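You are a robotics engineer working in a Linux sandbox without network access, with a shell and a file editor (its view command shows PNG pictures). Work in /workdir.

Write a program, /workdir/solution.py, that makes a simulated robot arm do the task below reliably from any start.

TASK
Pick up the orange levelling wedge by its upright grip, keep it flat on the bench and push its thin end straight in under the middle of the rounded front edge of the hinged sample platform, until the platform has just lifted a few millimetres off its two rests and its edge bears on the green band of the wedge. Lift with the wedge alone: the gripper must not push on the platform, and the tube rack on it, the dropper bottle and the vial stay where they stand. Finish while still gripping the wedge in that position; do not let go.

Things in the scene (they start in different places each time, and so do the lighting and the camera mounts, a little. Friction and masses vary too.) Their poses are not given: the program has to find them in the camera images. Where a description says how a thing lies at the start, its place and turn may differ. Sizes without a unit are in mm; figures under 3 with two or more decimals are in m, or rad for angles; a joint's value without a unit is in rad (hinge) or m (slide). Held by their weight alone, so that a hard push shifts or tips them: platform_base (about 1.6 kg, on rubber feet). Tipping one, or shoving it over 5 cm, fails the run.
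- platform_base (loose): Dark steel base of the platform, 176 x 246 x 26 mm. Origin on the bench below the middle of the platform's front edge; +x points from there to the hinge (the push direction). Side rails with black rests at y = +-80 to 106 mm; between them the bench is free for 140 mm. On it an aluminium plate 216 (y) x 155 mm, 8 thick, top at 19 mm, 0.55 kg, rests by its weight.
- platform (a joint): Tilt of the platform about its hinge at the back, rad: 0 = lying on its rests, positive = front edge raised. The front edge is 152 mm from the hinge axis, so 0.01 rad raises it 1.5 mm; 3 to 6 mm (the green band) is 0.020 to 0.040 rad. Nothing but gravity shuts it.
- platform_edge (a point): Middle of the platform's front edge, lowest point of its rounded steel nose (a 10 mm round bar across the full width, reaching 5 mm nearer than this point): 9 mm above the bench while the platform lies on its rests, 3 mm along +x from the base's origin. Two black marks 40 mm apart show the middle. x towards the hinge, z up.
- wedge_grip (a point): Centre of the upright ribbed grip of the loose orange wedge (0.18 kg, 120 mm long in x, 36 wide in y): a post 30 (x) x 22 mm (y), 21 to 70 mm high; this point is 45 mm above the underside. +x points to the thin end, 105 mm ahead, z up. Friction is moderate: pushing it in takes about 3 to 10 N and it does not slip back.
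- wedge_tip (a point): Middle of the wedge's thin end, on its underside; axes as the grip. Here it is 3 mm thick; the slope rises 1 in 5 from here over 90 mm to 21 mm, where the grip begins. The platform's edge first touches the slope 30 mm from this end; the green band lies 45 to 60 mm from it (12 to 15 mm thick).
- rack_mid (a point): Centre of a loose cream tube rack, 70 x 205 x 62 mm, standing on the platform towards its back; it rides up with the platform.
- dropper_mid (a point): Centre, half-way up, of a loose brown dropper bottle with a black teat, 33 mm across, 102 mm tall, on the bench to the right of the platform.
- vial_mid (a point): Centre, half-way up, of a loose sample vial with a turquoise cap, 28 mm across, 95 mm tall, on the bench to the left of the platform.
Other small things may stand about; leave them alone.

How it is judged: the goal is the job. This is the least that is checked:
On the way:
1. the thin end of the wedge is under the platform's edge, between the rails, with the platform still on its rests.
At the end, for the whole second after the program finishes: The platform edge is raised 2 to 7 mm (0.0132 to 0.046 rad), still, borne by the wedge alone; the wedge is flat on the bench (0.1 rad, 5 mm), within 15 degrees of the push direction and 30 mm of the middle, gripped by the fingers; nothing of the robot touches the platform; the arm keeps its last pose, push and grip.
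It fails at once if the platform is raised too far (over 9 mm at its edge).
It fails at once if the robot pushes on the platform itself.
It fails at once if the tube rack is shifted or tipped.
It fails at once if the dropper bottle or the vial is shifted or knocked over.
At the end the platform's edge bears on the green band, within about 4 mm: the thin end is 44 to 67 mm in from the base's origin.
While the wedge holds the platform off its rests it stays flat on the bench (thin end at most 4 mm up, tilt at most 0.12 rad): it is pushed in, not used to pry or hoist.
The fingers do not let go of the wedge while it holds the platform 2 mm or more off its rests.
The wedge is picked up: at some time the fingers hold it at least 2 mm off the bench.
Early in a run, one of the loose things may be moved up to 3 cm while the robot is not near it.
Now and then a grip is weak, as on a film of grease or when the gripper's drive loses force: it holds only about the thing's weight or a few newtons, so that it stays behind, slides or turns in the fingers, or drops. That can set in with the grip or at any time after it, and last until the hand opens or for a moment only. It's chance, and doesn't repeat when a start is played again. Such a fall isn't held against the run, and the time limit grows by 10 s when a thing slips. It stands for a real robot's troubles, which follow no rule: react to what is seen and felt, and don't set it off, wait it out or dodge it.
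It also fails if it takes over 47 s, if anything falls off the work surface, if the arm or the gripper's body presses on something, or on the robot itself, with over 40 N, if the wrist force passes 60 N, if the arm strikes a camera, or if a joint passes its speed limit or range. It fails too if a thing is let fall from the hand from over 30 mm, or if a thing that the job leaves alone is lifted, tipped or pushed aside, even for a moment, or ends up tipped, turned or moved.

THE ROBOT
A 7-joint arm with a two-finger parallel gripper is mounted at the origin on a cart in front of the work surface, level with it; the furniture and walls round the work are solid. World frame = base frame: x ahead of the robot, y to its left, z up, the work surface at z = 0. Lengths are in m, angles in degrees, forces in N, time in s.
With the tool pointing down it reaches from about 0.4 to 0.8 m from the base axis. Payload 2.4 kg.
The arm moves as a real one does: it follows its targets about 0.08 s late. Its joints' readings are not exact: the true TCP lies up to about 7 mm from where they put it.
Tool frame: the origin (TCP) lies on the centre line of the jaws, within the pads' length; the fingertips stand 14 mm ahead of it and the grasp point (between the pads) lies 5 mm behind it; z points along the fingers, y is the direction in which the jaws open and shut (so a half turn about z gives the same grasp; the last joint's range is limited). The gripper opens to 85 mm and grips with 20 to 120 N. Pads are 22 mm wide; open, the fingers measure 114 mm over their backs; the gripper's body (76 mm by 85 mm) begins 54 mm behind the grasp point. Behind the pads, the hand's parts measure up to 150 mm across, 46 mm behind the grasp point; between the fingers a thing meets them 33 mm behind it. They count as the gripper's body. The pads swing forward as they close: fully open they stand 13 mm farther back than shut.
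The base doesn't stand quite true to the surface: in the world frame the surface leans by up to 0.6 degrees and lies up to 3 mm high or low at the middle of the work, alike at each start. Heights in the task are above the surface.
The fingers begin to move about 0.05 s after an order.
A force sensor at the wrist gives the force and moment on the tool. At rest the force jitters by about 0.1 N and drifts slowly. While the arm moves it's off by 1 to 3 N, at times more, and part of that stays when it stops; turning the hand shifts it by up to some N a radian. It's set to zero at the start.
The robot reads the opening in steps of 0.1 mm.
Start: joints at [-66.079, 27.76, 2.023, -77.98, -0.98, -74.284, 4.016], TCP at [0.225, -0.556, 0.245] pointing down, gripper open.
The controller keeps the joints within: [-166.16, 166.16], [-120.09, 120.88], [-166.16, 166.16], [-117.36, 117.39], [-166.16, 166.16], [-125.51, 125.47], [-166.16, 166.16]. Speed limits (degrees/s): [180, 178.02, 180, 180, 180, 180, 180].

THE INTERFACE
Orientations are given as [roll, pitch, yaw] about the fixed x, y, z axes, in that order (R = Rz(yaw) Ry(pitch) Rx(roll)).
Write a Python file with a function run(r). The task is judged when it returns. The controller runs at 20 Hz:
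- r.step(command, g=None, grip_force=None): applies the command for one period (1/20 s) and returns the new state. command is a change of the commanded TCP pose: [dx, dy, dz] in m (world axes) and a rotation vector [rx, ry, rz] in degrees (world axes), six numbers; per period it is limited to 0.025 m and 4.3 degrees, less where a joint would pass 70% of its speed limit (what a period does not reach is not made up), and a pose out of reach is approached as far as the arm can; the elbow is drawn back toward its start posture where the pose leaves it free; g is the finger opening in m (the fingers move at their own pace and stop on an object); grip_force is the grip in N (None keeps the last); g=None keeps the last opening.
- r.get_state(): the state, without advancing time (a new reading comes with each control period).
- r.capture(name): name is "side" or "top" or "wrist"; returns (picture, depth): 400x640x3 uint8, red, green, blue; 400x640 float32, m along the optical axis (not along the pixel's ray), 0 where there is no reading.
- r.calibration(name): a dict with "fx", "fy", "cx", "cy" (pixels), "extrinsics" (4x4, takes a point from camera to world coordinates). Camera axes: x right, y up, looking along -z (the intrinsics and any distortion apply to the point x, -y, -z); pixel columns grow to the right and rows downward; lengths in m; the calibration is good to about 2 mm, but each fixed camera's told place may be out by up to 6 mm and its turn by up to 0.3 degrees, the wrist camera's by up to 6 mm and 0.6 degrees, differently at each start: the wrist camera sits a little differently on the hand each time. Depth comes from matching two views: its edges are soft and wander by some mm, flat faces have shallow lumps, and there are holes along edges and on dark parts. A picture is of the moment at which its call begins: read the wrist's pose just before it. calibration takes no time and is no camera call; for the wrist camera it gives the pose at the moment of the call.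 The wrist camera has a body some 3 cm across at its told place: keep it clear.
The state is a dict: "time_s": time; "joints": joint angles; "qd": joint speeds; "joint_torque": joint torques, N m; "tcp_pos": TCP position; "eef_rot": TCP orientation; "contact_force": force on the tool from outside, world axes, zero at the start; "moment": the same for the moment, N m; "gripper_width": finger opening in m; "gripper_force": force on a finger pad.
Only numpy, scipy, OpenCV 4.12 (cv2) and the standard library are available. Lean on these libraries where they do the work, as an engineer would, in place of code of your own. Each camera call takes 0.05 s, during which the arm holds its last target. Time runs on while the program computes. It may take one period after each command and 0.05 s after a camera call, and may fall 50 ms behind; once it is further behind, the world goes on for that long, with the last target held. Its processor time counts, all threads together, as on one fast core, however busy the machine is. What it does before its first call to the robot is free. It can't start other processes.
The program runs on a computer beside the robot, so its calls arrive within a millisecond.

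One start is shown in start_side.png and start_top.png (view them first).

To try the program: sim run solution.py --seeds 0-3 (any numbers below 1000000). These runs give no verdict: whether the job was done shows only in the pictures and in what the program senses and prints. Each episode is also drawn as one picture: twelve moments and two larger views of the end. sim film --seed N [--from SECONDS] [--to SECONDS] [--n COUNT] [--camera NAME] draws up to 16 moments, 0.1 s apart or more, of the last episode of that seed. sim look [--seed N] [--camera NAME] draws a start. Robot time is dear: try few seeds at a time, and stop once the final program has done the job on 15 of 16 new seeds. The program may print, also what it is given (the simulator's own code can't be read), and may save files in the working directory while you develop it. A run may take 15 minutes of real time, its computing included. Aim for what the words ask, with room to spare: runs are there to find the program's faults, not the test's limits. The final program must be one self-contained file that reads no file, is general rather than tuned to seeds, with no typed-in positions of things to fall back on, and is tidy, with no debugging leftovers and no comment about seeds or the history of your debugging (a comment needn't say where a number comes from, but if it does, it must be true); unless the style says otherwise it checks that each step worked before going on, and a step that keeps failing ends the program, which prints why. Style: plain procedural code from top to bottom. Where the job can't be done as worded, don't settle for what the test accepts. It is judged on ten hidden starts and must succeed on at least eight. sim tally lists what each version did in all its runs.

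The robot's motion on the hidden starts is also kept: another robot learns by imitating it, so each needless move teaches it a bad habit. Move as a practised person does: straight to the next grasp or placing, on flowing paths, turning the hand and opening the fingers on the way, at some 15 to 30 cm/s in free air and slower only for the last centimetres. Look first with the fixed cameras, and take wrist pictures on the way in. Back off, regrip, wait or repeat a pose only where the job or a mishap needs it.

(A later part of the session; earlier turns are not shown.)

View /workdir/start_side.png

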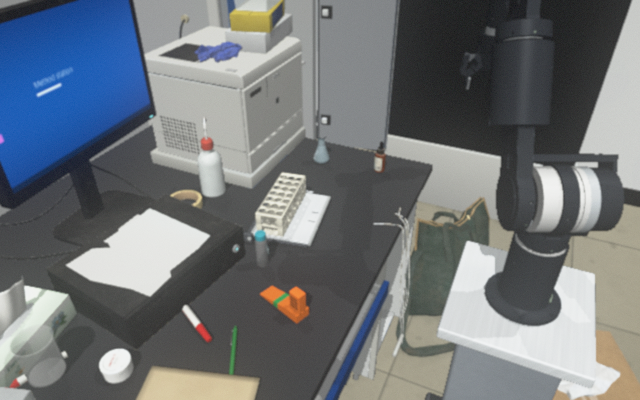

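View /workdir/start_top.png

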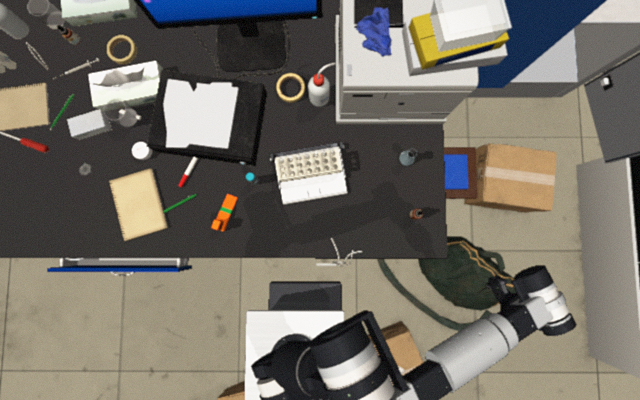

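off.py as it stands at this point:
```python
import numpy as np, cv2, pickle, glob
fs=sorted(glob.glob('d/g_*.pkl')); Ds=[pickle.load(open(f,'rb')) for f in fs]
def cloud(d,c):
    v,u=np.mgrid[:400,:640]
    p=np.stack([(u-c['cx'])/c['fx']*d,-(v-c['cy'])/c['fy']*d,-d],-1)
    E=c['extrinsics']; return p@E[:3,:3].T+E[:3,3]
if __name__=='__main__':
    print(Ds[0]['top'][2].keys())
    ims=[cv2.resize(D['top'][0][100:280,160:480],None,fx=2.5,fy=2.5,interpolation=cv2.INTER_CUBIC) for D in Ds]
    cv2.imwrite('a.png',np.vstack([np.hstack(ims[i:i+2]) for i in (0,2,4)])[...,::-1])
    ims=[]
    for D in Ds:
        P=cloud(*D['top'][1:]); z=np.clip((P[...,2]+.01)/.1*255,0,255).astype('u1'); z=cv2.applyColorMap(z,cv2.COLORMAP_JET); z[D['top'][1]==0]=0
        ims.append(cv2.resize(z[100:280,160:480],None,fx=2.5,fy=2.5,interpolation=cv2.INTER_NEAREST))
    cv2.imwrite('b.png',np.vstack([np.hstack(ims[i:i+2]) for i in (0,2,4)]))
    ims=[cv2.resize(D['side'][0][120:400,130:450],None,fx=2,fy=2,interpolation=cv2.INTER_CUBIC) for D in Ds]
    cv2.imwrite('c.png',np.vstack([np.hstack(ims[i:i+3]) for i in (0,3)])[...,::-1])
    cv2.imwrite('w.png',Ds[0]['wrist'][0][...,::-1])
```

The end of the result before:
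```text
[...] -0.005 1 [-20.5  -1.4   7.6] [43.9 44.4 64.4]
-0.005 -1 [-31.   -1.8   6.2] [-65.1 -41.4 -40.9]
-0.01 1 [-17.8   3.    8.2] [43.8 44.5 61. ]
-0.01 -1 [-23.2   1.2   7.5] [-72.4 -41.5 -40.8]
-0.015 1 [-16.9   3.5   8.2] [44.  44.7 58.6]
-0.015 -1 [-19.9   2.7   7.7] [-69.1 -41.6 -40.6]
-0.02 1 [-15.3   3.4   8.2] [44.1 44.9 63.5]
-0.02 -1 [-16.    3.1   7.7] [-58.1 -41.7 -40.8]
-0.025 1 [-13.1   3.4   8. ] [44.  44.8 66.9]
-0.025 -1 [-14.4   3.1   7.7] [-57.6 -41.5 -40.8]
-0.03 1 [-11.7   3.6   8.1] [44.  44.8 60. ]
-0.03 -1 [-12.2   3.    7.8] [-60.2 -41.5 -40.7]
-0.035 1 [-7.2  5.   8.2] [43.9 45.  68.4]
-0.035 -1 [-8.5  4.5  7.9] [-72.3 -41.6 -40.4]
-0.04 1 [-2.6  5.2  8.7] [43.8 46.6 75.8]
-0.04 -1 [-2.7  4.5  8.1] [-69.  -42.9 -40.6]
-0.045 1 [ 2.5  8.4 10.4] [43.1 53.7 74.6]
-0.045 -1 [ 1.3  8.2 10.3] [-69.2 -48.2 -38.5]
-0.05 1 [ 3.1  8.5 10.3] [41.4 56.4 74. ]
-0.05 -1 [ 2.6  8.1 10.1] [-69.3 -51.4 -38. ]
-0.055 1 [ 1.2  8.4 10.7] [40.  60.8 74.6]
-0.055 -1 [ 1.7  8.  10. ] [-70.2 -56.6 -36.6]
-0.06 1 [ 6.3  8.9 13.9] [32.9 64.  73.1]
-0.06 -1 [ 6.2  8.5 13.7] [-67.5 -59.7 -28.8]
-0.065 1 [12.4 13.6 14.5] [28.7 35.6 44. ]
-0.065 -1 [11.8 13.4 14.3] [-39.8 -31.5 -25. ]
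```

```bash
cd /workdir; cat > solution.py <<'E'
"""Pick up the levelling wedge and push it under the sample platform up to its green band.

Lengths are in m, angles in rad. Poses are arrays [x, y, z, yaw, pitch]:
  hand      the TCP; pitch is the forward lean of the hand about the jaw axis
  wedge     the point of the underside below the grip; positive pitch is thin end down
  platform  only [x, y, yaw] of the base's origin
"""
import itertools
from types import SimpleNamespace

import cv2
import numpy as np
from scipy.interpolate import BSpline
from scipy.optimize import least_squares
from scipy.spatial.transform import Rotation

DT = 0.05

# The wedge, along its axis from the grip.
TIP = 0.105
BAND = 0.0525
POST_HALF_LENGTH, POST_HALF_WIDTH, POST_TOP = 0.015, 0.011, 0.070
WEDGE_HALF_WIDTH = 0.018

# The platform, from the base's origin.
NOSE_X, NOSE_Z, NOSE_RADIUS = 0.003, 0.014, 0.005
PLATE_HALF_WIDTH, PLATE_TOP = 0.108, 0.019
BASE_HALF_WIDTH, BASE_LENGTH = 0.123, 0.176

# Depths of the thin end past the base's origin.
DEPTH_START = -0.016
DEPTH_TOUCH = 0.033
DEPTH_GOAL = 0.0555

GRASP_HEIGHT = 0.052
CARRY_HEIGHT = 0.016
OPENING = 0.056
GRIP_FORCE = 80.0
PRESS_FORCE = 4.0          # the wedge's weight plus a light push on the bench
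MAX_ATTEMPTS = 5

# The arm: leaning the hand keeps the wrist far enough out for the elbow's range.
WRIST_TO_TCP = 0.30
MIN_WRIST_RADIUS = 0.465
LEAN_RANGE = np.radians([10.0, 26.0])

# Room taken by wedge and hand, in the wedge's frame: x from, x to, half width, lowest height.
FOOTPRINT = [(-POST_HALF_LENGTH, TIP, WEDGE_HALF_WIDTH, 0.0),
             (-0.018, 0.025, 0.028, 0.030),
             (-0.010, 0.045, 0.045, 0.078)]
CLEARANCE = 0.012


class Failure(Exception):
    """A step that cannot be made to work."""


# ---------------------------------------------------------------- geometry

def turn(xy, yaw):
    """Rotate plane vectors by yaw."""
    c, s = np.cos(yaw), np.sin(yaw)
    x, y = np.moveaxis(np.asarray(xy, float), -1, 0)
    return np.stack([c * x - s * y, s * x + c * y], -1)


def wrap(angle):
    return (angle + np.pi) % (2 * np.pi) - np.pi


def to_platform(platform, xy):
    return turn(xy - platform[:2], -platform[2])


def attitude(pose):
    return Rotation.from_euler("yz", [pose[4], pose[3]])


def relative(hand, wedge):
    """The wedge's pose as seen from the hand, in level axes that turn with the hand."""
    hold = wedge - hand
    hold[:2] = turn(hold[:2], -hand[3])
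    return hold


def held_wedge(hand, hold):
    return hand + np.r_[turn(hold[:2], hand[3]), hold[2:]]


def hand_for(wedge, hold):
    """The hand poses that put the held wedge at the given poses."""
    hand = wedge - hold
    hand[..., :2] = wedge[..., :2] - turn(hold[:2], hand[..., 3])
    return hand


def along_fingers(hand, back):
    """The hand drawn back along its own axis."""
    return hand + np.r_[attitude(hand).apply([0, 0, back]), 0, 0]


def tip_of(platform, wedge):
    """Depth and sideways offset of the thin end in the platform's frame."""
    return to_platform(platform, wedge[:2] + turn([TIP, 0], wedge[3]))


def lane_pose(platform, lane, depth):
    """Wedge poses with the thin end at the given depths; lane is (offset, first skew, last skew)."""
    depth = np.asarray(depth, float)
    skew = np.interp(depth, [DEPTH_START, DEPTH_GOAL], lane[1:])
    tip = np.stack([depth, lane[0] + depth * np.tan(skew)], -1)
    xy = platform[:2] + turn(tip - turn([TIP, 0], skew), platform[2])
    return np.stack([xy[..., 0], xy[..., 1], 0 * skew, platform[2] + skew, 0 * skew], -1)


def curve(controls, count=200):
    """A smooth path from the first pose to the last that rounds the corners at the others."""
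    spans = len(controls) - 2
    knots = np.r_[0, 0, np.arange(spans + 1), spans, spans]
    return BSpline(knots, np.array(controls), 2)(np.linspace(0, spans, count))


def timed(path, speed, end_speed=0.0, acceleration=0.6):
    """Sample a path once a period, speeding up from rest and slowing for the last centimetres."""
    steps = np.linalg.norm(np.diff(path, axis=0) * [1, 1, 1, 0.15, 0.15], axis=1)
    along = np.r_[0, np.cumsum(steps + 1e-9)]
    middle = (along[1:] + along[:-1]) / 2
    left = along[-1] - middle
    limit = np.minimum.reduce([np.sqrt(2 * acceleration * middle),
                               np.sqrt(end_speed ** 2 + acceleration * left),
                               0.03 + 2.2 * left, np.full_like(left, speed)])
    times = np.r_[0, np.cumsum(steps / limit + 1e-9)]
    ticks = np.linspace(0, times[-1], max(int(np.ceil(times[-1] / DT)), 2) + 1)[1:]
    return np.stack([np.interp(ticks, times, column) for column in path.T], 1)


# ---------------------------------------------------------------- seeing

def look(r, camera):
    """Take a picture: colours, world points and their heights above the bench."""
    c = r.calibration(camera)
    rgb, depth = r.capture(camera)
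    origin, axes = c["extrinsics"][:3, 3], c["extrinsics"][:3, :3]
    u = ((np.arange(depth.shape[1]) - c["cx"]) / c["fx"]).astype(np.float32)
    v = ((np.arange(depth.shape[0]) - c["cy"]) / c["fy"]).astype(np.float32)[:, None]
    x, y, z = [(a * u - (b * v + w)) * depth + o for (a, b, w), o in zip(axes.tolist(), origin.tolist())]
    z[depth == 0] = np.nan
    hsv = cv2.cvtColor(rgb, cv2.COLOR_RGB2HSV)

    sample = np.stack([x[::5, ::5], y[::5, ::5], z[::5, ::5], hsv[::5, ::5, 2]], -1).reshape(-1, 4)
    sample = sample[(np.abs(sample[:, 2]) < 0.025) & (sample[:, 3] < 125)]
    if len(sample) < 100:
        raise Failure(f"the {camera} camera does not see the bench")
    centre = np.median(sample, 0)
    terms = np.c_[sample[:, :2] - centre[:2], np.ones(len(sample))]
    plane = np.array([0, 0, centre[2]])
    for tolerance in (0.008, 0.004, 0.003):
        flat = np.abs(terms @ plane - sample[:, 2]) < tolerance
        plane = np.linalg.lstsq(terms[flat], sample[flat, 2], rcond=None)[0]
    plane[2] -= plane[:2] @ centre[:2]
    a, b, d = plane.tolist()
    return SimpleNamespace(hsv=hsv, depth=depth, x=x, y=y, z=z, height=z - (a * x + b * y + d),
                           plane=plane, bench_grey=np.percentile(sample[flat, 3], 85),
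                           origin=origin, axes=axes, calibration=c,
                           pixel=(origin[2] - centre[2]) / c["fx"])


def points(view, mask):
    return np.stack([view.x[mask], view.y[mask], view.z[mask]], -1).astype(float)


def bench_z(view, xy):
    return xy @ view.plane[:2] + view.plane[2]


def at_height(view, mask, height):
    """Where the rays of the masked pixels cross a height above the bench."""
    v, u = np.nonzero(mask)
    c = view.calibration
    rays = np.stack([(u - c["cx"]) / c["fx"], (c["cy"] - v) / c["fy"], -np.ones(len(u))], -1) @ view.axes.T
    drop = bench_z(view, view.origin[:2]) + height - view.origin[2]
    return view.origin[:2] + rays[:, :2] * (drop / (rays[:, 2] - rays[:, :2] @ view.plane[:2]))[:, None]


def grow(mask, pixels):
    """Dilate a mask, or erode it for a negative count."""
    kernel = np.ones((2 * abs(pixels) + 1,) * 2, np.uint8)
    return (cv2.dilate if pixels > 0 else cv2.erode)(mask.astype(np.uint8), kernel) > 0


def wedge_colours(view):
    orange = cv2.inRange(view.hsv, (4, 150, 60), (24, 255, 255)) > 0
    green = cv2.inRange(view.hsv, (50, 100, 50), (82, 255, 255)) > 0
    return orange, green


def find_wedge(view):
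    """Rough pose of the wedge standing on the bench, from its band and the top of its grip."""
    orange, green = wedge_colours(view)
    low = ~((view.height < -0.012) | (view.height > 0.11))
    count, labels = cv2.connectedComponents(grow((orange | green) & low, 1).astype(np.uint8))
    score = np.minimum(np.bincount(labels[orange], minlength=count), np.bincount(labels[green], minlength=count))
    score[0] = 0
    body = labels == score.argmax()
    post = body & orange & (view.height > POST_TOP - 0.018)
    if score.max() < 12 or post.sum() < 12:
        return None
    grip = points(view, post)[:, :2].mean(0)
    band = at_height(view, body & green, 0.0135).mean(0)
    axis = band - grip
    if abs(np.linalg.norm(axis) - BAND) < 0.018:
        return np.r_[grip, bench_z(view, grip), np.arctan2(axis[1], axis[0]), 0]
    return None


def wedge_distance(local):
    """Signed distance of points in the wedge's frame from its surface."""
    x, y, z = local.T
    slope = (z - 0.003 - 0.2 * (TIP - x)) / np.hypot(1, 0.2)
    body = np.maximum.reduce([slope, z - 0.021, np.abs(y) - WEDGE_HALF_WIDTH, x - TIP, -POST_HALF_LENGTH - x])
    post = np.maximum.reduce([np.abs(x) - POST_HALF_LENGTH, np.abs(y) - POST_HALF_WIDTH, z - POST_TOP])
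    return np.minimum(body, post)


def fit_wedge(view, guess):
    """Pose of the wedge from a wrist picture, by fitting its shape to the depth of its pixels."""
    if guess is None:
        return None
    orange, green = wedge_colours(view)
    cloud = points(view, grow(grow(orange | green, 1), -3) & (view.depth > 0))
    cloud = cloud[np.linalg.norm(cloud - guess[:3], axis=1) < 0.14]
    if len(cloud) < 600:
        return None
    cloud = cloud[::len(cloud) // 500]

    def misfit(pose):
        local = (cloud - pose[:3]) @ attitude(pose).as_matrix()
        return wedge_distance(local)

    fit = least_squares(misfit, guess, loss="soft_l1", f_scale=0.001, x_scale=[1, 1, 1, 15, 15],
                        max_nfev=20, ftol=1e-3)
    return fit.x if np.percentile(np.abs(fit.fun), 75) < 0.002 else None


def plate_pixels(view):
    """Masks of the bright, colourless pixels and of those among them at the plate's height."""
    bright = cv2.inRange(view.hsv, (0, 0, int(1.3 * view.bench_grey + 12)), (180, 60, 255)) > 0
    plate = bright & (np.abs(view.height - PLATE_TOP - 0.002) < 0.009)
    return bright, grow(grow(plate, -1), 1)


def find_platform(view):
    """Rough pose of the platform: a strip of plate of the right width with the rack behind it."""
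    plate = grow(grow(plate_pixels(view)[1], 1), -1)
    tall = points(view, (view.height > 0.05) & (view.height < 0.095))[:, :2]
    count, labels, stats, _ = cv2.connectedComponentsWithStats(plate.astype(np.uint8))
    for label in range(1, count):
        if stats[label, cv2.CC_STAT_AREA] * view.pixel ** 2 < 0.005:
            continue
        strip = at_height(view, labels == label, PLATE_TOP)
        centre, size, angle = cv2.minAreaRect(strip.astype(np.float32))
        if abs(max(size) - 2 * PLATE_HALF_WIDTH) > 0.03:
            continue
        across = np.radians(angle) + (np.pi / 2 if size[0] > size[1] else 0)
        for yaw in (wrap(across), wrap(across + np.pi)):
            platform = np.r_[centre - turn([min(size) / 2, 0], yaw), yaw]
            rack = np.all(np.abs(to_platform(platform, tall) - [0.11, 0]) < [0.045, 0.1], axis=1)
            if rack.sum() * view.pixel ** 2 > 0.004:
                return fit_platform(view, platform)
    return None


def fit_platform(view, guess, lift=0.0):
    """Fit the plate's outline to its visible edges; what is hidden stays as guessed."""
    bright, plate = plate_pixels(view)
    reach = int(np.ceil(0.007 / view.pixel))
    bench = grow(~bright & (view.height < 0.007), -1)
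    solid = grow(grow(bright | plate, 1), -1)
    edge = solid & ~grow(solid, -1) & grow(plate, reach) & grow(bench, reach + 1)
    outline = at_height(view, edge, NOSE_Z + lift)
    local = to_platform(guess, outline)
    outline = outline[(np.abs(local[:, 0] - 0.01) < 0.05) & (np.abs(local[:, 1]) < PLATE_HALF_WIDTH + 0.04)]
    if len(outline) * view.pixel < 0.07:
        return None
    outline = outline[::max(len(outline) // 200, 1)]

    def misfit(platform):
        x, y = to_platform(platform, outline).T
        gap = np.maximum(NOSE_X - NOSE_RADIUS - x, np.abs(y) - PLATE_HALF_WIDTH)
        return np.r_[gap, 0.1 * (platform - guess)[:2]]

    fit = least_squares(misfit, guess, loss="soft_l1", f_scale=0.001, x_scale=[1, 1, 10],
                        max_nfev=25, ftol=1e-4)
    return fit.x if np.median(np.abs(fit.fun)) < 0.001 + view.pixel / 2 else None


def find_obstacles(view, platform):
    """[x, y, height] of what stands on the bench, but for the wedge and the platform."""
    orange, green = wedge_colours(view)
    raised = (view.height > 0.014) & (view.height < 0.13) & ~grow(orange | green, 3)
    raised = grow(raised, -1)
    cloud = np.c_[view.x[raised], view.y[raised], view.height[raised]].astype(float)
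    cloud = np.unique(np.round(cloud[::max(len(cloud) // 4000, 1)] / 0.003), axis=0) * 0.003
    x, y = to_platform(platform, cloud[:, :2]).T
    return cloud[(x < -0.012) | (x > BASE_LENGTH) | (np.abs(y) > BASE_HALF_WIDTH)]


def jaw_offset(view, hand):
    """How far to the hand's left the wrist camera sees the middle between the pads."""
    local = (points(view, (view.depth > 0) & (view.depth < 0.16)) - hand[:3]) @ attitude(hand).as_matrix()
    y = local[(np.abs(local[:, 2] - 0.010) < 0.008) & (np.abs(local[:, 0]) < 0.015), 1]
    if min((y > 0).sum(), (y < 0).sum()) < 50:
        return 0.0
    return (np.percentile(y[y > 0], 25) + np.percentile(y[y < 0], 75)) / 2


# ---------------------------------------------------------------- planning

def clearance(wedges, obstacles):
    """For each wedge pose, the gap from the wedge and the hand on it to the nearest obstacle."""
    near = obstacles[np.linalg.norm(obstacles[:, None, :2] - wedges[::4, :2], axis=2).min(1) < 0.16]
    gaps = np.full(len(wedges), 0.05)
    local = turn(near[None, :, :2] - wedges[:, None, :2], -wedges[:, 3:4])
    for rear, front, half_width, lowest in FOOTPRINT:
        x, y = np.moveaxis(local[:, near[:, 2] > lowest], -1, 0)
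        dx, dy = np.maximum(rear - x, x - front), np.abs(y) - half_width
        gap = np.hypot(np.maximum(dx, 0), np.maximum(dy, 0)) + np.minimum(np.maximum(dx, dy), 0)
        gaps = np.minimum(gaps, gap.min(1, initial=0.05))
    return gaps


def choose_lane(platform, obstacles):
    """Straight in at the middle, or as near to that as things standing in front allow."""
    local = to_platform(platform, obstacles[:, :2])
    obstacles = obstacles[(np.abs(local[:, 0] + 0.08) < 0.09) & (np.abs(local[:, 1]) < 0.12)]
    depths = np.linspace(DEPTH_START, DEPTH_GOAL, 8)
    lanes = [(0.0, 0.0, 0.0)]
    for offset, first, last in [(4, 4, 0), (6, 8, 2), (8, 12, 4), (10, 17, 6), (13, 22, 8), (16, 28, 10)]:
        lanes += [(side * offset / 1000, -side * np.radians(first), -side * np.radians(last)) for side in (1, -1)]
    gaps = []
    for lane in lanes:
        gaps.append(clearance(lane_pose(platform, lane, depths), obstacles).min())
        if gaps[-1] >= CLEARANCE:
            return lane
    if max(gaps) < 0.003:
        raise Failure("something stands in the way in front of the platform")
    return lanes[int(np.argmax(gaps))]


def choose_route(wedge, platform, lane, obstacles):
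    """Control poses of the shortest low carry to the lane that clears the platform and the obstacles."""
    across, along = np.linspace(-1, 1, 19), np.linspace(0, 1, 15)
    outline = np.r_[np.c_[0 * across + NOSE_X - NOSE_RADIUS, across * PLATE_HALF_WIDTH],
                    np.c_[along * BASE_LENGTH, 0 * along + BASE_HALF_WIDTH],
                    np.c_[along * BASE_LENGTH, 0 * along - BASE_HALF_WIDTH]]
    outline = np.c_[platform[:2] + turn(outline, platform[2]), np.full(len(outline), PLATE_TOP)]
    obstacles = np.r_[obstacles, outline]
    start = wedge * [1, 1, 0, 1, 0]
    end = lane_pose(platform, lane, DEPTH_START)
    start_x, start_y = to_platform(platform, start[:2])
    end_x, end_y = to_platform(platform, end[:2])
    up = np.array([0, 0, CARRY_HEIGHT, 0, 0])
    best_gap, best = -np.inf, None
    for back, share in itertools.product((0.0, 0.015, 0.035), (0.6, 0.3, 0.0, -0.3)):
        corner = np.r_[platform[:2] + turn([end_x - back, start_y + share * (end_y - start_y)], platform[2]),
                       0, start[3] + max(share, 0.4) * (end[3] - start[3]), 0]
        controls = [start, start + up, corner + up, (corner + end) / 2 + up, end + up, end + up / 4]
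        gaps = clearance(curve(controls, 33), obstacles)
        margin = gaps.min() - min(CLEARANCE, gaps[0] - 0.001, gaps[-1] - 0.002)
        if margin > best_gap:
            best_gap, best = margin, controls
        if margin >= 0:
            break
    if best_gap < -CLEARANCE / 2:
        raise Failure("there is no free way from the wedge to the platform")
    return best


def choose_lean(route):
    """The forward lean of the hand that keeps a route of the wedge within the arm's inner reach."""
    for lean in np.linspace(*LEAN_RANGE, 17):
        wrist = route[:, :2] + turn([WRIST_TO_TCP * np.sin(lean), 0], route[:, 3])
        if np.linalg.norm(wrist, axis=1).min() >= MIN_WRIST_RADIUS:
            break
    return lean


# ---------------------------------------------------------------- moving

def hand_pose(r):
    state = r.get_state()
    axes = Rotation.from_euler("xyz", state["eef_rot"], degrees=True).as_matrix()
    return np.r_[state["tcp_pos"], np.arctan2(axes[1, 0], axes[0, 0]), -np.arcsin(axes[2, 0])]


def step_to(r, job, pose, opening=None):
    """Command the hand to a pose for one period."""
    rotation = (attitude(pose) * attitude(job.target).inv()).as_rotvec(degrees=True)
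    state = r.step(np.r_[pose[:3] - job.target[:3], rotation], opening, GRIP_FORCE)
    job.target = np.array(pose)
    return state


def paced(poses, picture_ticks):
    """Yield (pose, picture due). A picture takes a period, so the pose before it leads by half of one."""
    tick = 0
    while tick < len(poses):
        due = tick in picture_ticks and tick + 2 < len(poses)
        yield ((poses[tick] + poses[tick + 1]) / 2 if due else poses[tick]), due
        tick += 2 if due else 1


def move(r, job, controls, speed, opening=None):
    if len(controls) == 1:
        controls = [(job.target + controls[0]) / 2, controls[0]]
    for pose in timed(curve([job.target, *controls]), speed):
        step_to(r, job, pose, opening)


def set_fingers(r, job, opening):
    """Open or shut the fingers and return their width once they have stopped."""
    width = np.inf
    for tick in range(25):
        previous, width = width, step_to(r, job, job.target, opening)["gripper_width"]
        if tick >= 3 and abs(width - previous) < 0.0003:
            break
    return width


def grasp_pose(job, wedge):
    return np.r_[wedge[:2] - turn([0, job.jaw_offset], wedge[3]), wedge[2] + GRASP_HEIGHT, wedge[3], job.lean]


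# ---------------------------------------------------------------- the steps of the job

def survey(r):
    """Find everything with the top camera and settle how the hand will lean."""
    for _ in range(3):
        view = look(r, "top")
        wedge, platform = find_wedge(view), find_platform(view)
        if wedge is not None and platform is not None:
            break
    else:
        raise Failure("the top camera does not find the " + ("wedge" if wedge is None else "platform"))
    route = choose_route(wedge, platform, (0.0, 0.0, 0.0), np.empty((0, 3)))
    return SimpleNamespace(target=hand_pose(r), wedge=wedge, platform=platform, top_wedge=wedge,
                           top_platform=platform, lean=choose_lean(curve(route, 30)),
                           obstacles=np.empty((0, 3)), lane=(0.0, 0.0, 0.0), jaw_offset=0.0,
                           hold=None, picked_up=False)


def reach(r, job, pass_platform):
    """Swing to the wedge and down round its grip, correcting the aim from wrist pictures on the way."""
    planned = grasp_pose(job, job.wedge)
    controls = [job.target, along_fingers(planned, 0.17), along_fingers(planned, 0.03), planned]
    if pass_platform:
        xy = job.platform[:2] * max(1.0, 0.5 / np.linalg.norm(job.platform[:2]))
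        controls.insert(1, np.r_[xy, job.target[2], job.platform[2], job.lean / 3])
    poses = timed(curve(controls), 0.28)
    left = np.linalg.norm(poses[:, :3] - planned[:3], axis=1)
    ticks = [int(np.argmax(left < distance)) for distance in (0.15, 0.075)]
    if pass_platform:
        ticks.append(min(int(np.linalg.norm(poses[:, :2] - job.platform[:2], axis=1).argmin()), ticks[0] - 3))

    shift, wanted, seen = np.zeros(5), np.zeros(5), False
    rate = np.zeros(5)
    for pose, picture in paced(poses, ticks):
        rate += 0.6 * (0.3 * (wanted - shift) - rate)
        shift += rate
        step_to(r, job, pose + shift, OPENING)
        if not picture:
            continue
        hand, view = hand_pose(r), look(r, "wrist")
        if pass_platform:
            pass_platform = False
            platform = fit_platform(view, job.platform)
            if platform is not None:
                job.platform = platform
            job.obstacles = find_obstacles(view, job.platform)
            job.jaw_offset = jaw_offset(view, hand)
            continue
        wedge = fit_wedge(view, find_wedge(view))
        if wedge is not None:
            job.wedge, seen = wedge, True
            wanted = grasp_pose(job, wedge) - planned
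        elif not seen and np.linalg.norm(pose[:3] - planned[:3]) < 0.1:
            return False
    step_to(r, job, planned + wanted)
    return seen
E
cat > tail.py <<'E'

def run(r):
    job = survey(r)
    print(job.wedge.round(4), job.platform.round(4), np.degrees(job.lean))
    print(reach(r, job, True), job.wedge.round(4), job.platform.round(4), job.jaw_offset, len(job.obstacles))
    print(set_fingers(r, job, 0.0))
    hand, view = hand_pose(r), look(r, 'wrist')
    w = fit_wedge(view, job.wedge); job.hold = relative(hand, w); print('hold', job.hold.round(4), (hand-job.target).round(4))
    look(r,'top')
    job.lane = choose_lane(job.platform, job.obstacles); print(job.lane)
    route = curve(choose_route(w, job.platform, job.lane, job.obstacles))
    hold = relative(job.target, w); hold[3:] = [0, -job.lean]; hold[2] = -job.target[2]
    poses = timed(hand_for(route, hold), .22)
    for pose, pic in paced(poses, range(8, 200, 10)):
        step_to(r, job, pose)
        if pic:
            hand, view = hand_pose(r), look(r, 'wrist'); w = fit_wedge(view, held_wedge(hand, job.hold)); print(relative(hand, w).round(4), w[2]-bench_z(view,w[:2]))
    f0 = r.get_state()['contact_force'][2]
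    for i in range(40):
        s = step_to(r, job, job.target - [0,0,.0004,0,0]); print(round(job.target[2],4), s['tcp_pos'][2].round(4), s['contact_force'].round(1))
        if s['contact_force'][2]-f0 > 4: break
    z = job.target[2]
    for i, d in enumerate(np.arange(DEPTH_START, DEPTH_GOAL-.004, .0012)):
        p = hand_for(lane_pose(job.platform, job.lane, d), hold); 
        z += np.clip((s['contact_force'][2]-f0-4)*.00003, -.0003,.0003); p[2] = z
        s = step_to(r, job, p); print(round(d,4), round(z,4), s['tcp_pos'].round(4), s['contact_force'].round(1), s['joints'][2:4].round(0))
        if i % 8 == 7: look(r, 'wrist')
    for i in range(5): step_to(r, job, p)
    look(r, 'wrist')
E
cat > wrap.py <<'E'


_run = run
def run(r):
    import pickle, time, hashlib
    log = dict(steps=[], pics=[])
    class W:
        def get_state(s): return r.get_state()
        def calibration(s, n): return r.calibration(n)
        def step(s, c, g=None, f=None):
            st = r.step(c, g, f); log['steps'].append((np.array(c), g, st)); return st
        def capture(s, n):
            st, c = r.get_state(), r.calibration(n); a = r.capture(n); log['pics'].append((n, st, c, a[0], a[1])); return a
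    key = hashlib.md5(r.calibration('top')['extrinsics'].tobytes()).hexdigest()[:6]
    print('log', key)
    try: _run(W())
    finally: pickle.dump(log, open('d/L_%s.pkl' % key, 'wb'))
E
cat > t4.py <<'E'
from off import *
import solution as S, time
class F:
    def __init__(s,D): s.D=D
    def calibration(s,n): return s.D[n][2]
    def capture(s,n): return s.D[n][:2]
    def get_state(s): return s.D['s']
for D in Ds:
    t=time.process_time(); j=S.survey(F(D)); print(j.wedge.round(3),j.platform.round(3),np.degrees(j.lean).round(),round(time.process_time()-t,3))
    v=S.look(F(D),'wrist'); print('   jaw',S.jaw_offset(v,j.target))
E
OMP_NUM_THREADS=1 OPENBLAS_NUM_THREADS=1 python3 t4.py
```

```text
[ 0.402  0.323 -0.    -0.176  0.   ] [ 0.479 -0.084 -0.209] 20.0 0.041
   jaw -0.00041107054752001146
[ 0.443  0.188 -0.003 -0.584  0.   ] [ 0.533 -0.208 -0.248] 10.0 0.036
   jaw -0.0015732155645427938
[ 0.497  0.117 -0.003  0.191  0.   ] [ 0.422 -0.142  0.041] 26.0 0.036
   jaw 0.0001881579465443442
[ 0.376  0.227 -0.001  0.356  0.   ] [ 0.465 -0.049  0.222] 26.0 0.054
   jaw 0.00443787030510108
[ 0.376  0.339 -0.01  -0.129  0.   ] [ 0.484 -0.06  -0.111] 20.0 0.033
   jaw -0.0010631848675275793
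[ 0.353  0.354 -0.013 -0.015  0.   ] [ 0.497 -0.034 -0.003] 18.0 0.033
   jaw 0.0003578120285004406
[ 0.372  0.287 -0.002 -0.105  0.   ] [ 0.505 -0.24   0.184] 23.0 0.022
   jaw -0.0009395811729825156
[0.44  0.196 0.    0.315 0.   ] [ 0.494 -0.299 -0.015] 15.0 0.025
   jaw 0.0021640425937882145
```

```bash
cd /workdir; cat solution.py tail.py wrap.py > dev.py; sim run dev.py --seeds 0
cat > show.py <<'E'
import pickle,sys,cv2,numpy as np
L=pickle.load(open('d/L_%s.pkl'%sys.argv[1],'rb'))
P=L['pics']; idx=eval(sys.argv[2]) if len(sys.argv)>2 else range(len(P))
I=[]
for i in idx:
    n,st,c,rgb,d=P[i]; im=rgb[...,::-1].copy(); cv2.putText(im,'%d %s %.2f'%(i,n,st['time_s']),(5,20),0,.7,(0,255,255),2); I.append(im)
while len(I)%3: I.append(0*I[0])
o=np.vstack([np.hstack(I[i:i+3]) for i in range(0,len(I),3)]); s=min(1,1900/o.shape[0],.9)
cv2.imwrite('a.png',cv2.resize(o,None,fx=s,fy=s,interpolation=cv2.INTER_AREA))
E
python3 show.py $(ls -t d/L_* | head -1 | cut -c5-10)
```

View /workdir/a.png

```text
seed 0: ran (12.55 s)
  peaks (forces smoothed over 0.04 s; joint_speed as a share of its limit): {'wrist_N': 11.84, 'joint_speed': 0.24}
  printed:
    log f07f4b
    [ 0.4429  0.1881 -0.0028 -0.5836  0.    ] [ 0.533  -0.208  -0.2482] 10.0
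    True [ 4.363e-01  1.777e-01 -2.000e-04 -5.662e-01  8.700e-03] [ 0.5288 -0.1983 -0.2227] -0.0016340201171273702 299
    0.0208
    hold [ 0.0004 -0.0008 -0.0529 -0.0229 -0.1607] [ 0.0001 -0.0004  0.0011  0.     -0.0024]
    (0.0, 0.0, 0.0)
    [ 0.0007 -0.0004 -0.053  -0.0165 -0.1623] 0.014042279724675685
    [ 0.0007 -0.0004 -0.0529 -0.0131 -0.163 ] 0.016674497853159588
    [ 0.0009 -0.001  -0.053  -0.0268 -0.164 ] 0.015927451195915772
    [ 0.0007 -0.0003 -0.053  -0.0278 -0.1642] 0.014992626973069526
    0.0554 0.057 [-1.4 -0.4 -1.4]
    0.055 0.0564 [-1.3 -0.4 -1. ]
    0.0546 0.0561 [-1.4 -0.4 -0.9]
    0.0542 0.0559 [-1.4 -0.4 -1. ]
    0.0538 0.0556 [-1.4 -0.4 -1. ]
    0.0534 0.0552 [-1.3 -0.2 -1. ]
    0.053 0.0548 [-1.3 -0.3 -1.1]
    0.0526 0.0544 [-1.4 -0.4 -1.1]
    0.0522 0.054 [-1.6 -0.2 -0.4]
    0.0518 0.0538 [-1.   0.2 12.5]
    -0.016 0.0521 [ 0.4107 -0.1712  0.0538] [-0.7  0.1 13. ] [  -1. -107.]
    -0.0148 0.0524 [ 0.4107 -0.1712  0.0539] [-0.6 -0.3  9.7] [  -1. -107.]
    -0.0136 0.0526 [ 0.4108 -0.1712  0.0539] [-3.8  0.4  8.1] [  -1. -107.]
    -0.0124 0.0528 [ 0.4111 -0.1713  0.0539] [-4.2  0.4  7.1] [  -1. -107.]
    -0.0112 0.0529 [ 0.4123 -0.1715  0.0539] [-3.6  0.   5.3] [  -1. -107.]
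    -0.01 0.053 [ 0.4138 -0.1718  0.0539] [-2.9  0.2  3.5] [  -1. -107.]
    -0.0088 0.053 [ 0.4151 -0.172   0.0539] [-2.6  0.   3.2] [  -1. -107.]
    -0.0076 0.0531 [ 0.4164 -0.1723  0.0539] [-2.9 -0.2  2.8] [  -1. -106.]
    -0.0064 0.0531 [ 0.4184 -0.1727  0.0539] [-2.8 -0.3  3.5] [  -1. -106.]
    -0.0052 0.0531 [ 0.419  -0.1728  0.0539] [-2.7 -0.2  2.5] [  -1. -106.]
    -0.004 0.0531 [ 0.4201 -0.173   0.0539] [-2.6 -0.6  1.6] [  -1. -106.]
    -0.0028 0.0531 [ 0.4215 -0.1733  0.0539] [-2.1 -0.4  0.8] [  -1. -105.]
    -0.0016 0.053 [ 0.4228 -0.1736  0.0539] [-2.3 -0.2  0.9] [  -1. -105.]
    -0.0004 0.053 [ 0.424  -0.1738  0.0539] [-2.1 -0.1  1.4] [  -1. -105.]
    0.0008 0.053 [ 0.4251 -0.1741  0.0539] [-2.3 -0.2  1.6] [  -1. -105.]
    0.002 0.0529 [ 0.4262 -0.1744  0.0539] [-2.3 -0.3  1.5] [  -1. -105.]
    0.0032 0.0529 [ 0.428  -0.1749  0.0539] [-2.4 -0.2  2.2] [  -1. -104.]
    0.0044 0.0529 [ 0.4285 -0.175   0.0539] [-2.3 -0.   1.5] [  -1. -104.]
    0.0056 0.0529 [ 0.4295 -0.1753  0.0539] [-2.1 -0.1  0.7] [  -1. -104.]
    0.0068 0.0528 [ 0.4308 -0.1757  0.0539] [-2.2 -0.1  0.3] [  -1. -104.]
    0.008 0.0528 [ 0.432  -0.176   0.0538] [-2.2 -0.3  1.2] [  -1. -104.]
    0.0092 0.0527 [ 0.4331 -0.1764  0.0538] [-3.  -0.3  2.1] [  -1. -103.]
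    0.0104 0.0527 [ 0.4342 -0.1767  0.0538] [-2.7 -0.3  2.8] [  -1. -103.]
    0.0116 0.0527 [ 0.4354 -0.177   0.0538] [-2.8 -0.3  2.4] [  -1. -103.]
    0.0128 0.0527 [ 0.4372 -0.1774  0.0538] [-2.7 -0.4  3.5] [  -1. -103.]
    0.014 0.0528 [ 0.4378 -0.1774  0.0538] [-2.9 -0.5  2.8] [  -1. -103.]
    0.0152 0.0528 [ 0.4388 -0.1775  0.0538] [-2.7 -0.3  2.3] [  -1. -102.]
    0.0164 0.0528 [ 0.4402 -0.1776  0.0538] [-2.5 -0.4  2. ] [  -1. -102.]
    0.0176 0.0528 [ 0.4415 -0.1778  0.0538] [-2.3 -0.2  2.5] [  -1. -102.]
    0.0188 0.0528 [ 0.4427 -0.178   0.0538] [-3.  -0.2  3.3] [  -1. -102.]
    0.02 0.0528 [ 0.4439 -0.1782  0.0538] [-2.8 -0.1  3.4] [  -1. -102.]
    0.0212 0.0528 [ 0.4451 -0.1784  0.0538] [-2.9 -0.2  3. ] [  -1. -101.]
    0.0224 0.0529 [ 0.447  -0.1787  0.0538] [-2.7 -0.3  3.9] [  -1. -101.]
    0.0236 0.0529 [ 0.4475 -0.1788  0.0538] [-2.8 -0.4  2.9] [  -1. -101.]
    0.0248 0.0529 [ 0.4485 -0.1789  0.0538] [-2.5 -0.3  1.7] [  -1. -101.]
    0.026 0.0529 [ 0.4498 -0.1791  0.0538] [-2.3 -0.5  1.4] [  -1. -101.]
    0.0272 0.0529 [ 0.4511 -0.1793  0.0538] [-2.4 -0.2  2. ] [  -1. -100.]
    0.0284 0.0529 [ 0.4523 -0.1795  0.0538] [-2.5 -0.1  2.5] [  -1. -100.]
    0.0296 0.0529 [ 0.4535 -0.1798  0.0538] [-2.8  0.   2.4] [  -1. -100.]
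    0.0308 0.0529 [ 0.4547 -0.18    0.0538] [-2.6 -0.1  2.2] [  -1. -100.]
    0.032 0.0529 [ 0.4565 -0.1804  0.0538] [-2.7  0.   2.5] [ -1. -99.]
    0.0332 0.0529 [ 0.457  -0.1805  0.0538] [-2.6  0.   2.1] [ -1. -99.]
    0.0344 0.0528 [ 0.458  -0.1808  0.0538] [-2.3  0.2  1.1] [ -1. -99.]
    0.0356 0.0528 [ 0.4591 -0.1812  0.0538] [-3.5  0.2  1.5] [ -1. -99.]
    0.0368 0.0528 [ 0.4597 -0.1814  0.0538] [-5.6  0.7  3.5] [ -1. -99.]
    0.038 0.0528 [ 0.4606 -0.1818  0.0537] [-5.6  0.6  4.9] [ -1. -99.]
    0.0392 0.0529 [ 0.4619 -0.1822  0.0537] [-5.2  0.2  3.2] [ -1. -98.]
    0.0404 0.0529 [ 0.4633 -0.1826  0.0538] [-5.1  0.5  2.5] [ -1. -98.]
    0.0416 0.0529 [ 0.4653 -0.1831  0.0537] [-4.8  0.4  3. ] [ -1. -98.]
    0.0428 0.0529 [ 0.4658 -0.1833  0.0537] [-4.9  0.4  2.2] [ -1. -98.]
    0.044 0.0529 [ 0.4669 -0.1835  0.0538] [-4.5  0.2  1.5] [ -1. -98.]
    0.0452 0.0529 [ 0.4682 -0.1838  0.0538] [-4.3 -0.   1.1] [ -1. -97.]
    0.0464 0.0529 [ 0.4695 -0.1841  0.0537] [-4.1  0.   1.3] [ -1. -97.]
    0.0476 0.0528 [ 0.4707 -0.1843  0.0537] [-4.8  0.   1.8] [ -1. -97.]
    0.0488 0.0528 [ 0.4719 -0.1846  0.0537] [-5.  -0.   1.8] [ -1. -97.]
    0.05 0.0528 [ 0.4731 -0.1849  0.0537] [-4.8  0.1  1.5] [ -1. -96.]
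    0.0512 0.0528 [ 0.475  -0.1853  0.0537] [-4.6  0.2  2.1] [ -1. -96.]
seed 0 drawn, picture: /workdir/pics/film_10_0.png
1 run
```

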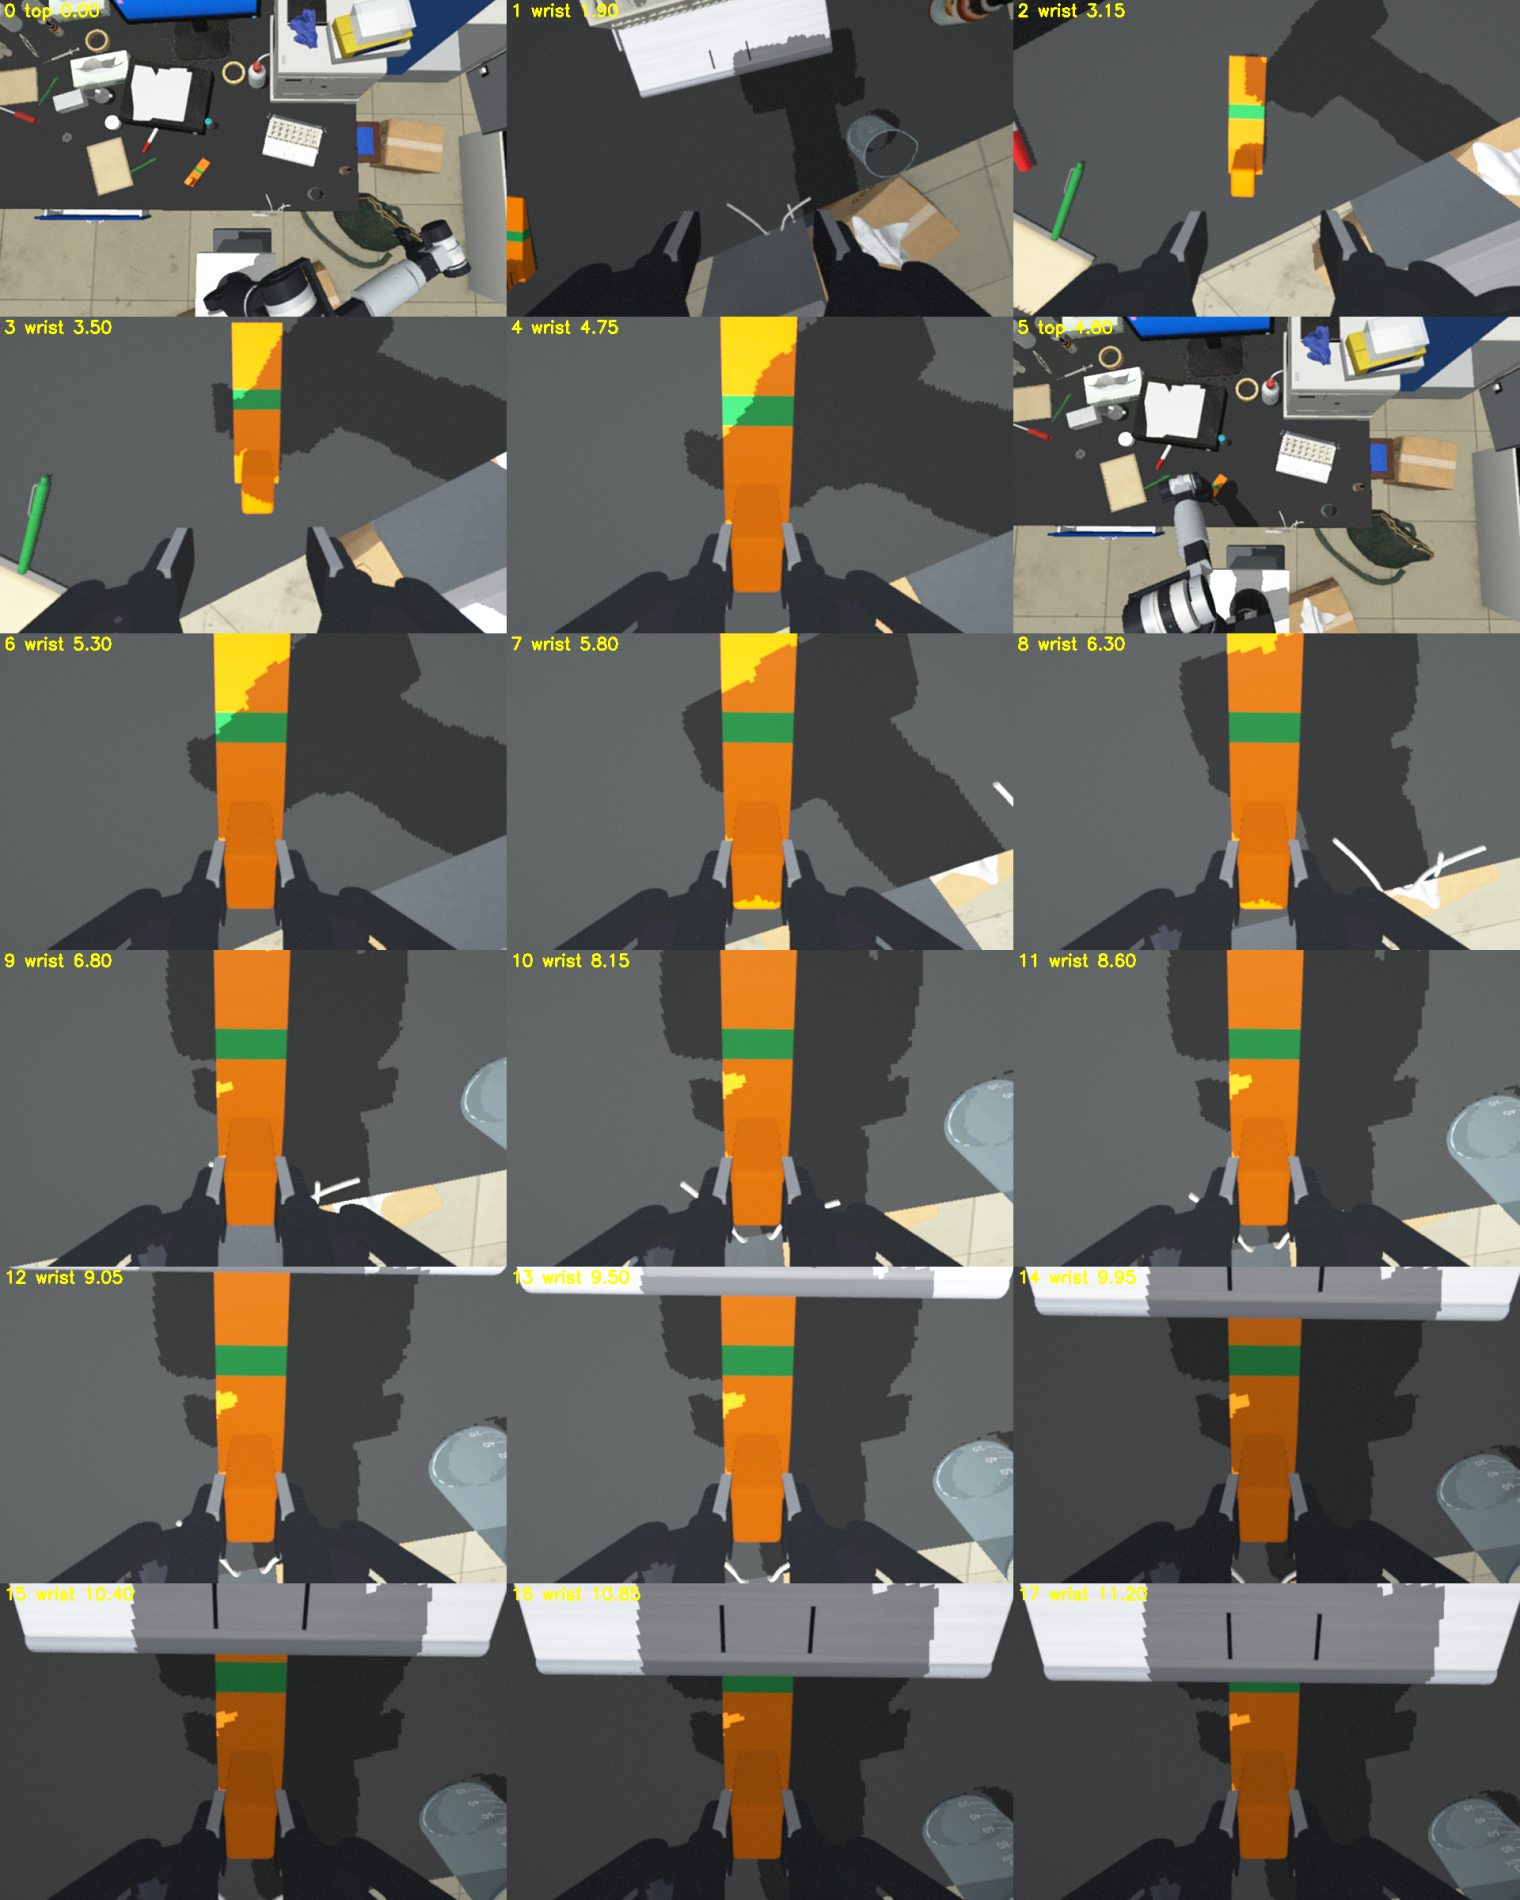

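```bash
cd /workdir; python3 - <<'E'
s=open('solution.py').read()
s=s.replace("(4, 150, 60), (24, 255, 255)","(4, 130, 60), (34, 255, 255)").replace("(50, 100, 50), (82, 255, 255)","(50, 80, 50), (82, 255, 255)").replace("sample[:, 3] < 125","sample[:, 3] < 160")
open('solution.py','w').write(s)
E
cat > t5.py <<'E'
import pickle,sys,numpy as np,time, solution as S
np.set_printoptions(suppress=True,precision=4,linewidth=170)
L=pickle.load(open('d/L_%s.pkl'%sys.argv[1],'rb'))
class F:
    def __init__(s,p): s.p=p
    def calibration(s,n): return s.p[2]
    def capture(s,n): return s.p[3:]
    def get_state(s): return s.p[1]
pl=None;w=None;hold=None
for i,p in enumerate(L['pics']):
    t=time.process_time(); v=S.look(F(p),p[0]); t1=time.process_time()
    if p[0]=='top':
        q=S.find_platform(v); print(i,'top',S.find_wedge(v),q); pl=q if pl is None else pl; continue
    h=S.hand_pose(F(p))
    w=S.fit_wedge(v,S.held_wedge(h,hold) if hold is not None else S.find_wedge(v)); t2=time.process_time()
    if w is not None and p[1]['gripper_width']<.03: hold=S.relative(h,w)
    d=S.tip_of(pl,w)[0] if w is not None else 0
    q=S.fit_platform(v,pl,max(0,.2*(d-.033)) if d<.07 and hold is not None else 0); t3=time.process_time()
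    top=None
    if q is not None:
        pl=q; m=S.plate_pixels(v)[1]; loc=S.to_platform(pl,S.points(v,m)[:,:2]); k=(abs(loc[:,0]-.012)<.006)&(abs(loc[:,1])<.06)
        if k.sum()>20: top=np.median(v.height[m][k]).round(4)
    print(i,round(p[1]['time_s'],2),w,q,None if w is None else (S.tip_of(pl,w),round(w[2]-S.bench_z(v,w[:2]),4)),top,v.plane,v.bench_grey,np.round(np.diff([t,t1,t2,t3])*1e3))
for c,g,s in L['steps']:
    if 3.9<s['time_s']<5.3: print(round(s['time_s'],2),s['tcp_pos'],s['contact_force'].round(1),round(s['gripper_width'],4),round(s['gripper_force'],1))
p=L['pics'][6]; v=S.look(F(p),'wrist'); h=S.hand_pose(F(p)); m=(v.depth>0)&(v.height>.04)&(v.hsv[...,1]<100)
Q=(S.points(v,m)-h[:3])@S.attitude(h).as_matrix()
for z in np.arange(-.015,.07,.005):
    K=Q[abs(Q[:,2]-z)<.002]
    if len(K)>9: print(round(z,3),np.percentile(abs(K[:,1]),[50,97]),np.percentile(K[:,0],[50,97]))
E
OMP_NUM_THREADS=1 OPENBLAS_NUM_THREADS=1 python3 t5.py f07f4b
```

```text
0 top [ 0.4429  0.1881 -0.0028 -0.5731  0.    ] [ 0.533  -0.208  -0.2482]
1 1.9 None [ 0.5288 -0.1983 -0.2227] None 0.0194 [-0.0022  0.0111  0.0031] 61.0 [8. 4. 6.]
2 3.15 [ 0.4362  0.1783  0.0001 -0.5587  0.0097] None (array([-0.0744,  0.3123]), np.float64(0.0001)) None [-0.0049  0.0089  0.0006] 91.0 [ 6. 10.  2.]
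3 3.5 [ 0.4369  0.1788 -0.0001 -0.5859  0.0088] None (array([-0.0747,  0.3102]), np.float64(0.0002)) None [-0.0045  0.008   0.0002] 98.0 [ 5. 10.  3.]
4 4.75 [ 0.437   0.1771 -0.0001 -0.5734  0.0088] None (array([-0.0738,  0.3098]), np.float64(0.0002)) None [-0.0048  0.0078  0.0005] 101.0 [ 6. 12.  2.]
5 top None [ 0.5331 -0.2081 -0.2465]
6 5.3 [ 0.4389  0.1379  0.0138 -0.5424  0.0084] None (array([-0.0622,  0.2751]), np.float64(0.014)) None [-0.0047  0.0083  0.0007] 101.0 [7. 6. 2.]
7 5.8 [ 0.4414  0.0301  0.0168 -0.4484  0.0067] None (array([-0.0333,  0.18  ]), np.float64(0.0166)) None [-0.0046  0.0097  0.0019] 106.0 [6. 6. 2.]
8 6.3 [ 0.4327 -0.0774  0.0164 -0.3381  0.0085] None (array([-0.0161,  0.0846]), np.float64(0.016)) None [-0.0045  0.0106  0.0033] 106.0 [6. 5. 2.]
9 6.8 [ 0.4156 -0.1508  0.0158 -0.2615  0.0088] None (array([-0.016 ,  0.0173]), np.float64(0.0151)) None [-0.0046  0.0109  0.0043] 102.0 [5. 5. 2.]
10 8.15 [ 0.417  -0.1728  0.001  -0.2439  0.0078] None (array([-0.0097, -0.0021]), np.float64(0.0002)) None [-0.0044  0.0112  0.0045] 106.0 [5. 5. 2.]
11 8.6 [ 0.4266 -0.1759  0.0009 -0.241   0.0067] None (array([ 0.0003, -0.0026]), np.float64(0.0002)) None [-0.0044  0.0113  0.0046] 106.0 [6. 6. 2.]
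12 9.05 [ 0.4358 -0.1786  0.0009 -0.244   0.0053] [ 0.528  -0.2048 -0.2333] (array([0.0093, 0.003 ]), np.float64(0.0002)) None [-0.0041  0.0113  0.0045] 106.0 [5. 5. 6.]
13 9.5 [ 0.4457 -0.1792  0.0008 -0.249   0.0079] [ 0.528  -0.2046 -0.2332] (array([0.0191, 0.004 ]), np.float64(0.0002)) 0.0194 [-0.0042  0.0113  0.0046] 107.0 [5. 5. 4.]
14 9.95 [ 0.4551 -0.1811  0.0009 -0.2516  0.0087] [ 0.5282 -0.2031 -0.2329] (array([0.0287, 0.0025]), np.float64(0.0003)) 0.0194 [-0.0045  0.0114  0.0047] 72.0 [6. 5. 4.]
15 10.4 [ 0.4637 -0.1838  0.0008 -0.2475  0.0088] [ 0.5279 -0.2043 -0.2332] (array([0.0378, 0.0036]), np.float64(0.0002)) 0.0202 [-0.0043  0.0116  0.0047] 67.0 [5. 5. 4.]
16 10.85 [ 0.4736 -0.1856  0.0008 -0.2351  0.0073] [ 0.5276 -0.2052 -0.2328] (array([0.0479, 0.0064]), np.float64(0.0002)) 0.0222 [-0.0046  0.0117  0.0049] 66.0 [6. 5. 4.]
17 11.2 [ 0.4765 -0.1862  0.0007 -0.246   0.0085] [ 0.5281 -0.2026 -0.2324] (array([0.0509, 0.0026]), np.float64(0.0002)) 0.0227 [-0.0045  0.0116  0.0048] 65.0 [5. 4. 4.]
3.95 [0.4404 0.1774 0.0749] [-1.   0.2 -0.1] 0.056 0.0
4.0 [0.4401 0.1773 0.0711] [-1.4  0.2  0. ] 0.056 0.0
4.05 [0.4396 0.1774 0.0678] [-0.9 -0.1  0.2] 0.056 0.0
4.1 [0.4392 0.1777 0.0648] [-0.9 -0.3  0.1] 0.056 0.0
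4.15 [0.4388 0.1779 0.0621] [-0.9 -0.2  0.1] 0.056 0.0
4.2 [0.4384 0.1781 0.0597] [-0.8 -0.2  0.4] 0.056 0.0
4.25 [0.4381 0.1783 0.0576] [-0.9 -0.3  0.4] 0.056 0.0
4.3 [0.4378 0.1785 0.0557] [-0.9 -0.1  0.2] 0.056 0.0
4.35 [0.4375 0.1786 0.0541] [-1.  -0.2 -0.2] 0.056 0.0
4.4 [0.4373 0.1787 0.053 ] [-1.2  0.2  0.1] 0.056 0.0
4.45 [0.4369 0.1786 0.0525] [-0.9  0.1 -0.1] 0.056 0.0
4.5 [0.4365 0.1785 0.0523] [-0.9 -0.   0.1] 0.0501 0.0
4.55 [0.4362 0.1783 0.0523] [-1.   0.   0.1] 0.0427 0.0
4.6 [0.4363 0.1783 0.0523] [-0.9  0.   0.1] 0.0353 0.0
4.65 [0.4366 0.1784 0.0525] [-0.9  0.   0.1] 0.0278 0.0
4.7 [0.437  0.1785 0.0528] [-5.1 -1.3 15.1] 0.0209 70.5
4.75 [0.4373 0.1787 0.0529] [-0.5 -0.1 -0.4] 0.0208 77.9
4.9 [0.4373 0.1788 0.0528] [-0.2 -0.7  1.8] 0.0208 78.5
4.95 [0.437  0.1789 0.0529] [-0.9  0.7 -1.1] 0.0208 78.0
5.0 [0.4366 0.1778 0.0539] [-0.9  0.5 -1.7] 0.0208 78.0
5.05 [0.4363 0.1755 0.0561] [-1.4  0.6 -1.6] 0.0208 78.0
5.1 [0.4368 0.1719 0.0589] [-2.   1.1 -1.9] 0.0208 78.0
5.15 [0.438  0.1666 0.0618] [-2.   0.6 -1.6] 0.0208 78.0
5.2 [0.4389 0.1592 0.0641] [-0.7  0.1 -1.5] 0.0208 78.0
5.25 [0.4391 0.1502 0.0657] [-0.9 -0.6 -0.5] 0.0208 78.0
-0.015 [0.018  0.0669] [-0.0015  0.0048]
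-0.01 [0.0203 0.0413] [0.0007 0.0069]
-0.005 [0.0164 0.0441] [0.0067 0.0079]
0.0 [0.0182 0.0278] [0.0039 0.008 ]
0.005 [0.0182 0.043 ] [0.0039 0.008 ]
0.01 [0.0182 0.0436] [0.0039 0.0081]
0.015 [0.0176 0.0421] [0.0046 0.008 ]
0.02 [0.014  0.0473] [0.0069 0.008 ]
0.025 [0.0126 0.0322] [0.0026 0.0079]
0.03 [0.017  0.0477] [0.006  0.0096]
0.035 [0.0217 0.0444] [0.0082 0.0103]
0.04 [0.0291 0.0445] [0.0083 0.0101]
0.045 [0.0331 0.0452] [0.0024 0.0091]
0.05 [0.0386 0.0505] [0.0084 0.0109]
0.055 [0.0392 0.0523] [0.0087 0.014 ]
0.06 [0.0387 0.0543] [0.0092 0.0142]
0.065 [0.0153 0.0227] [0.0135 0.0145]
```

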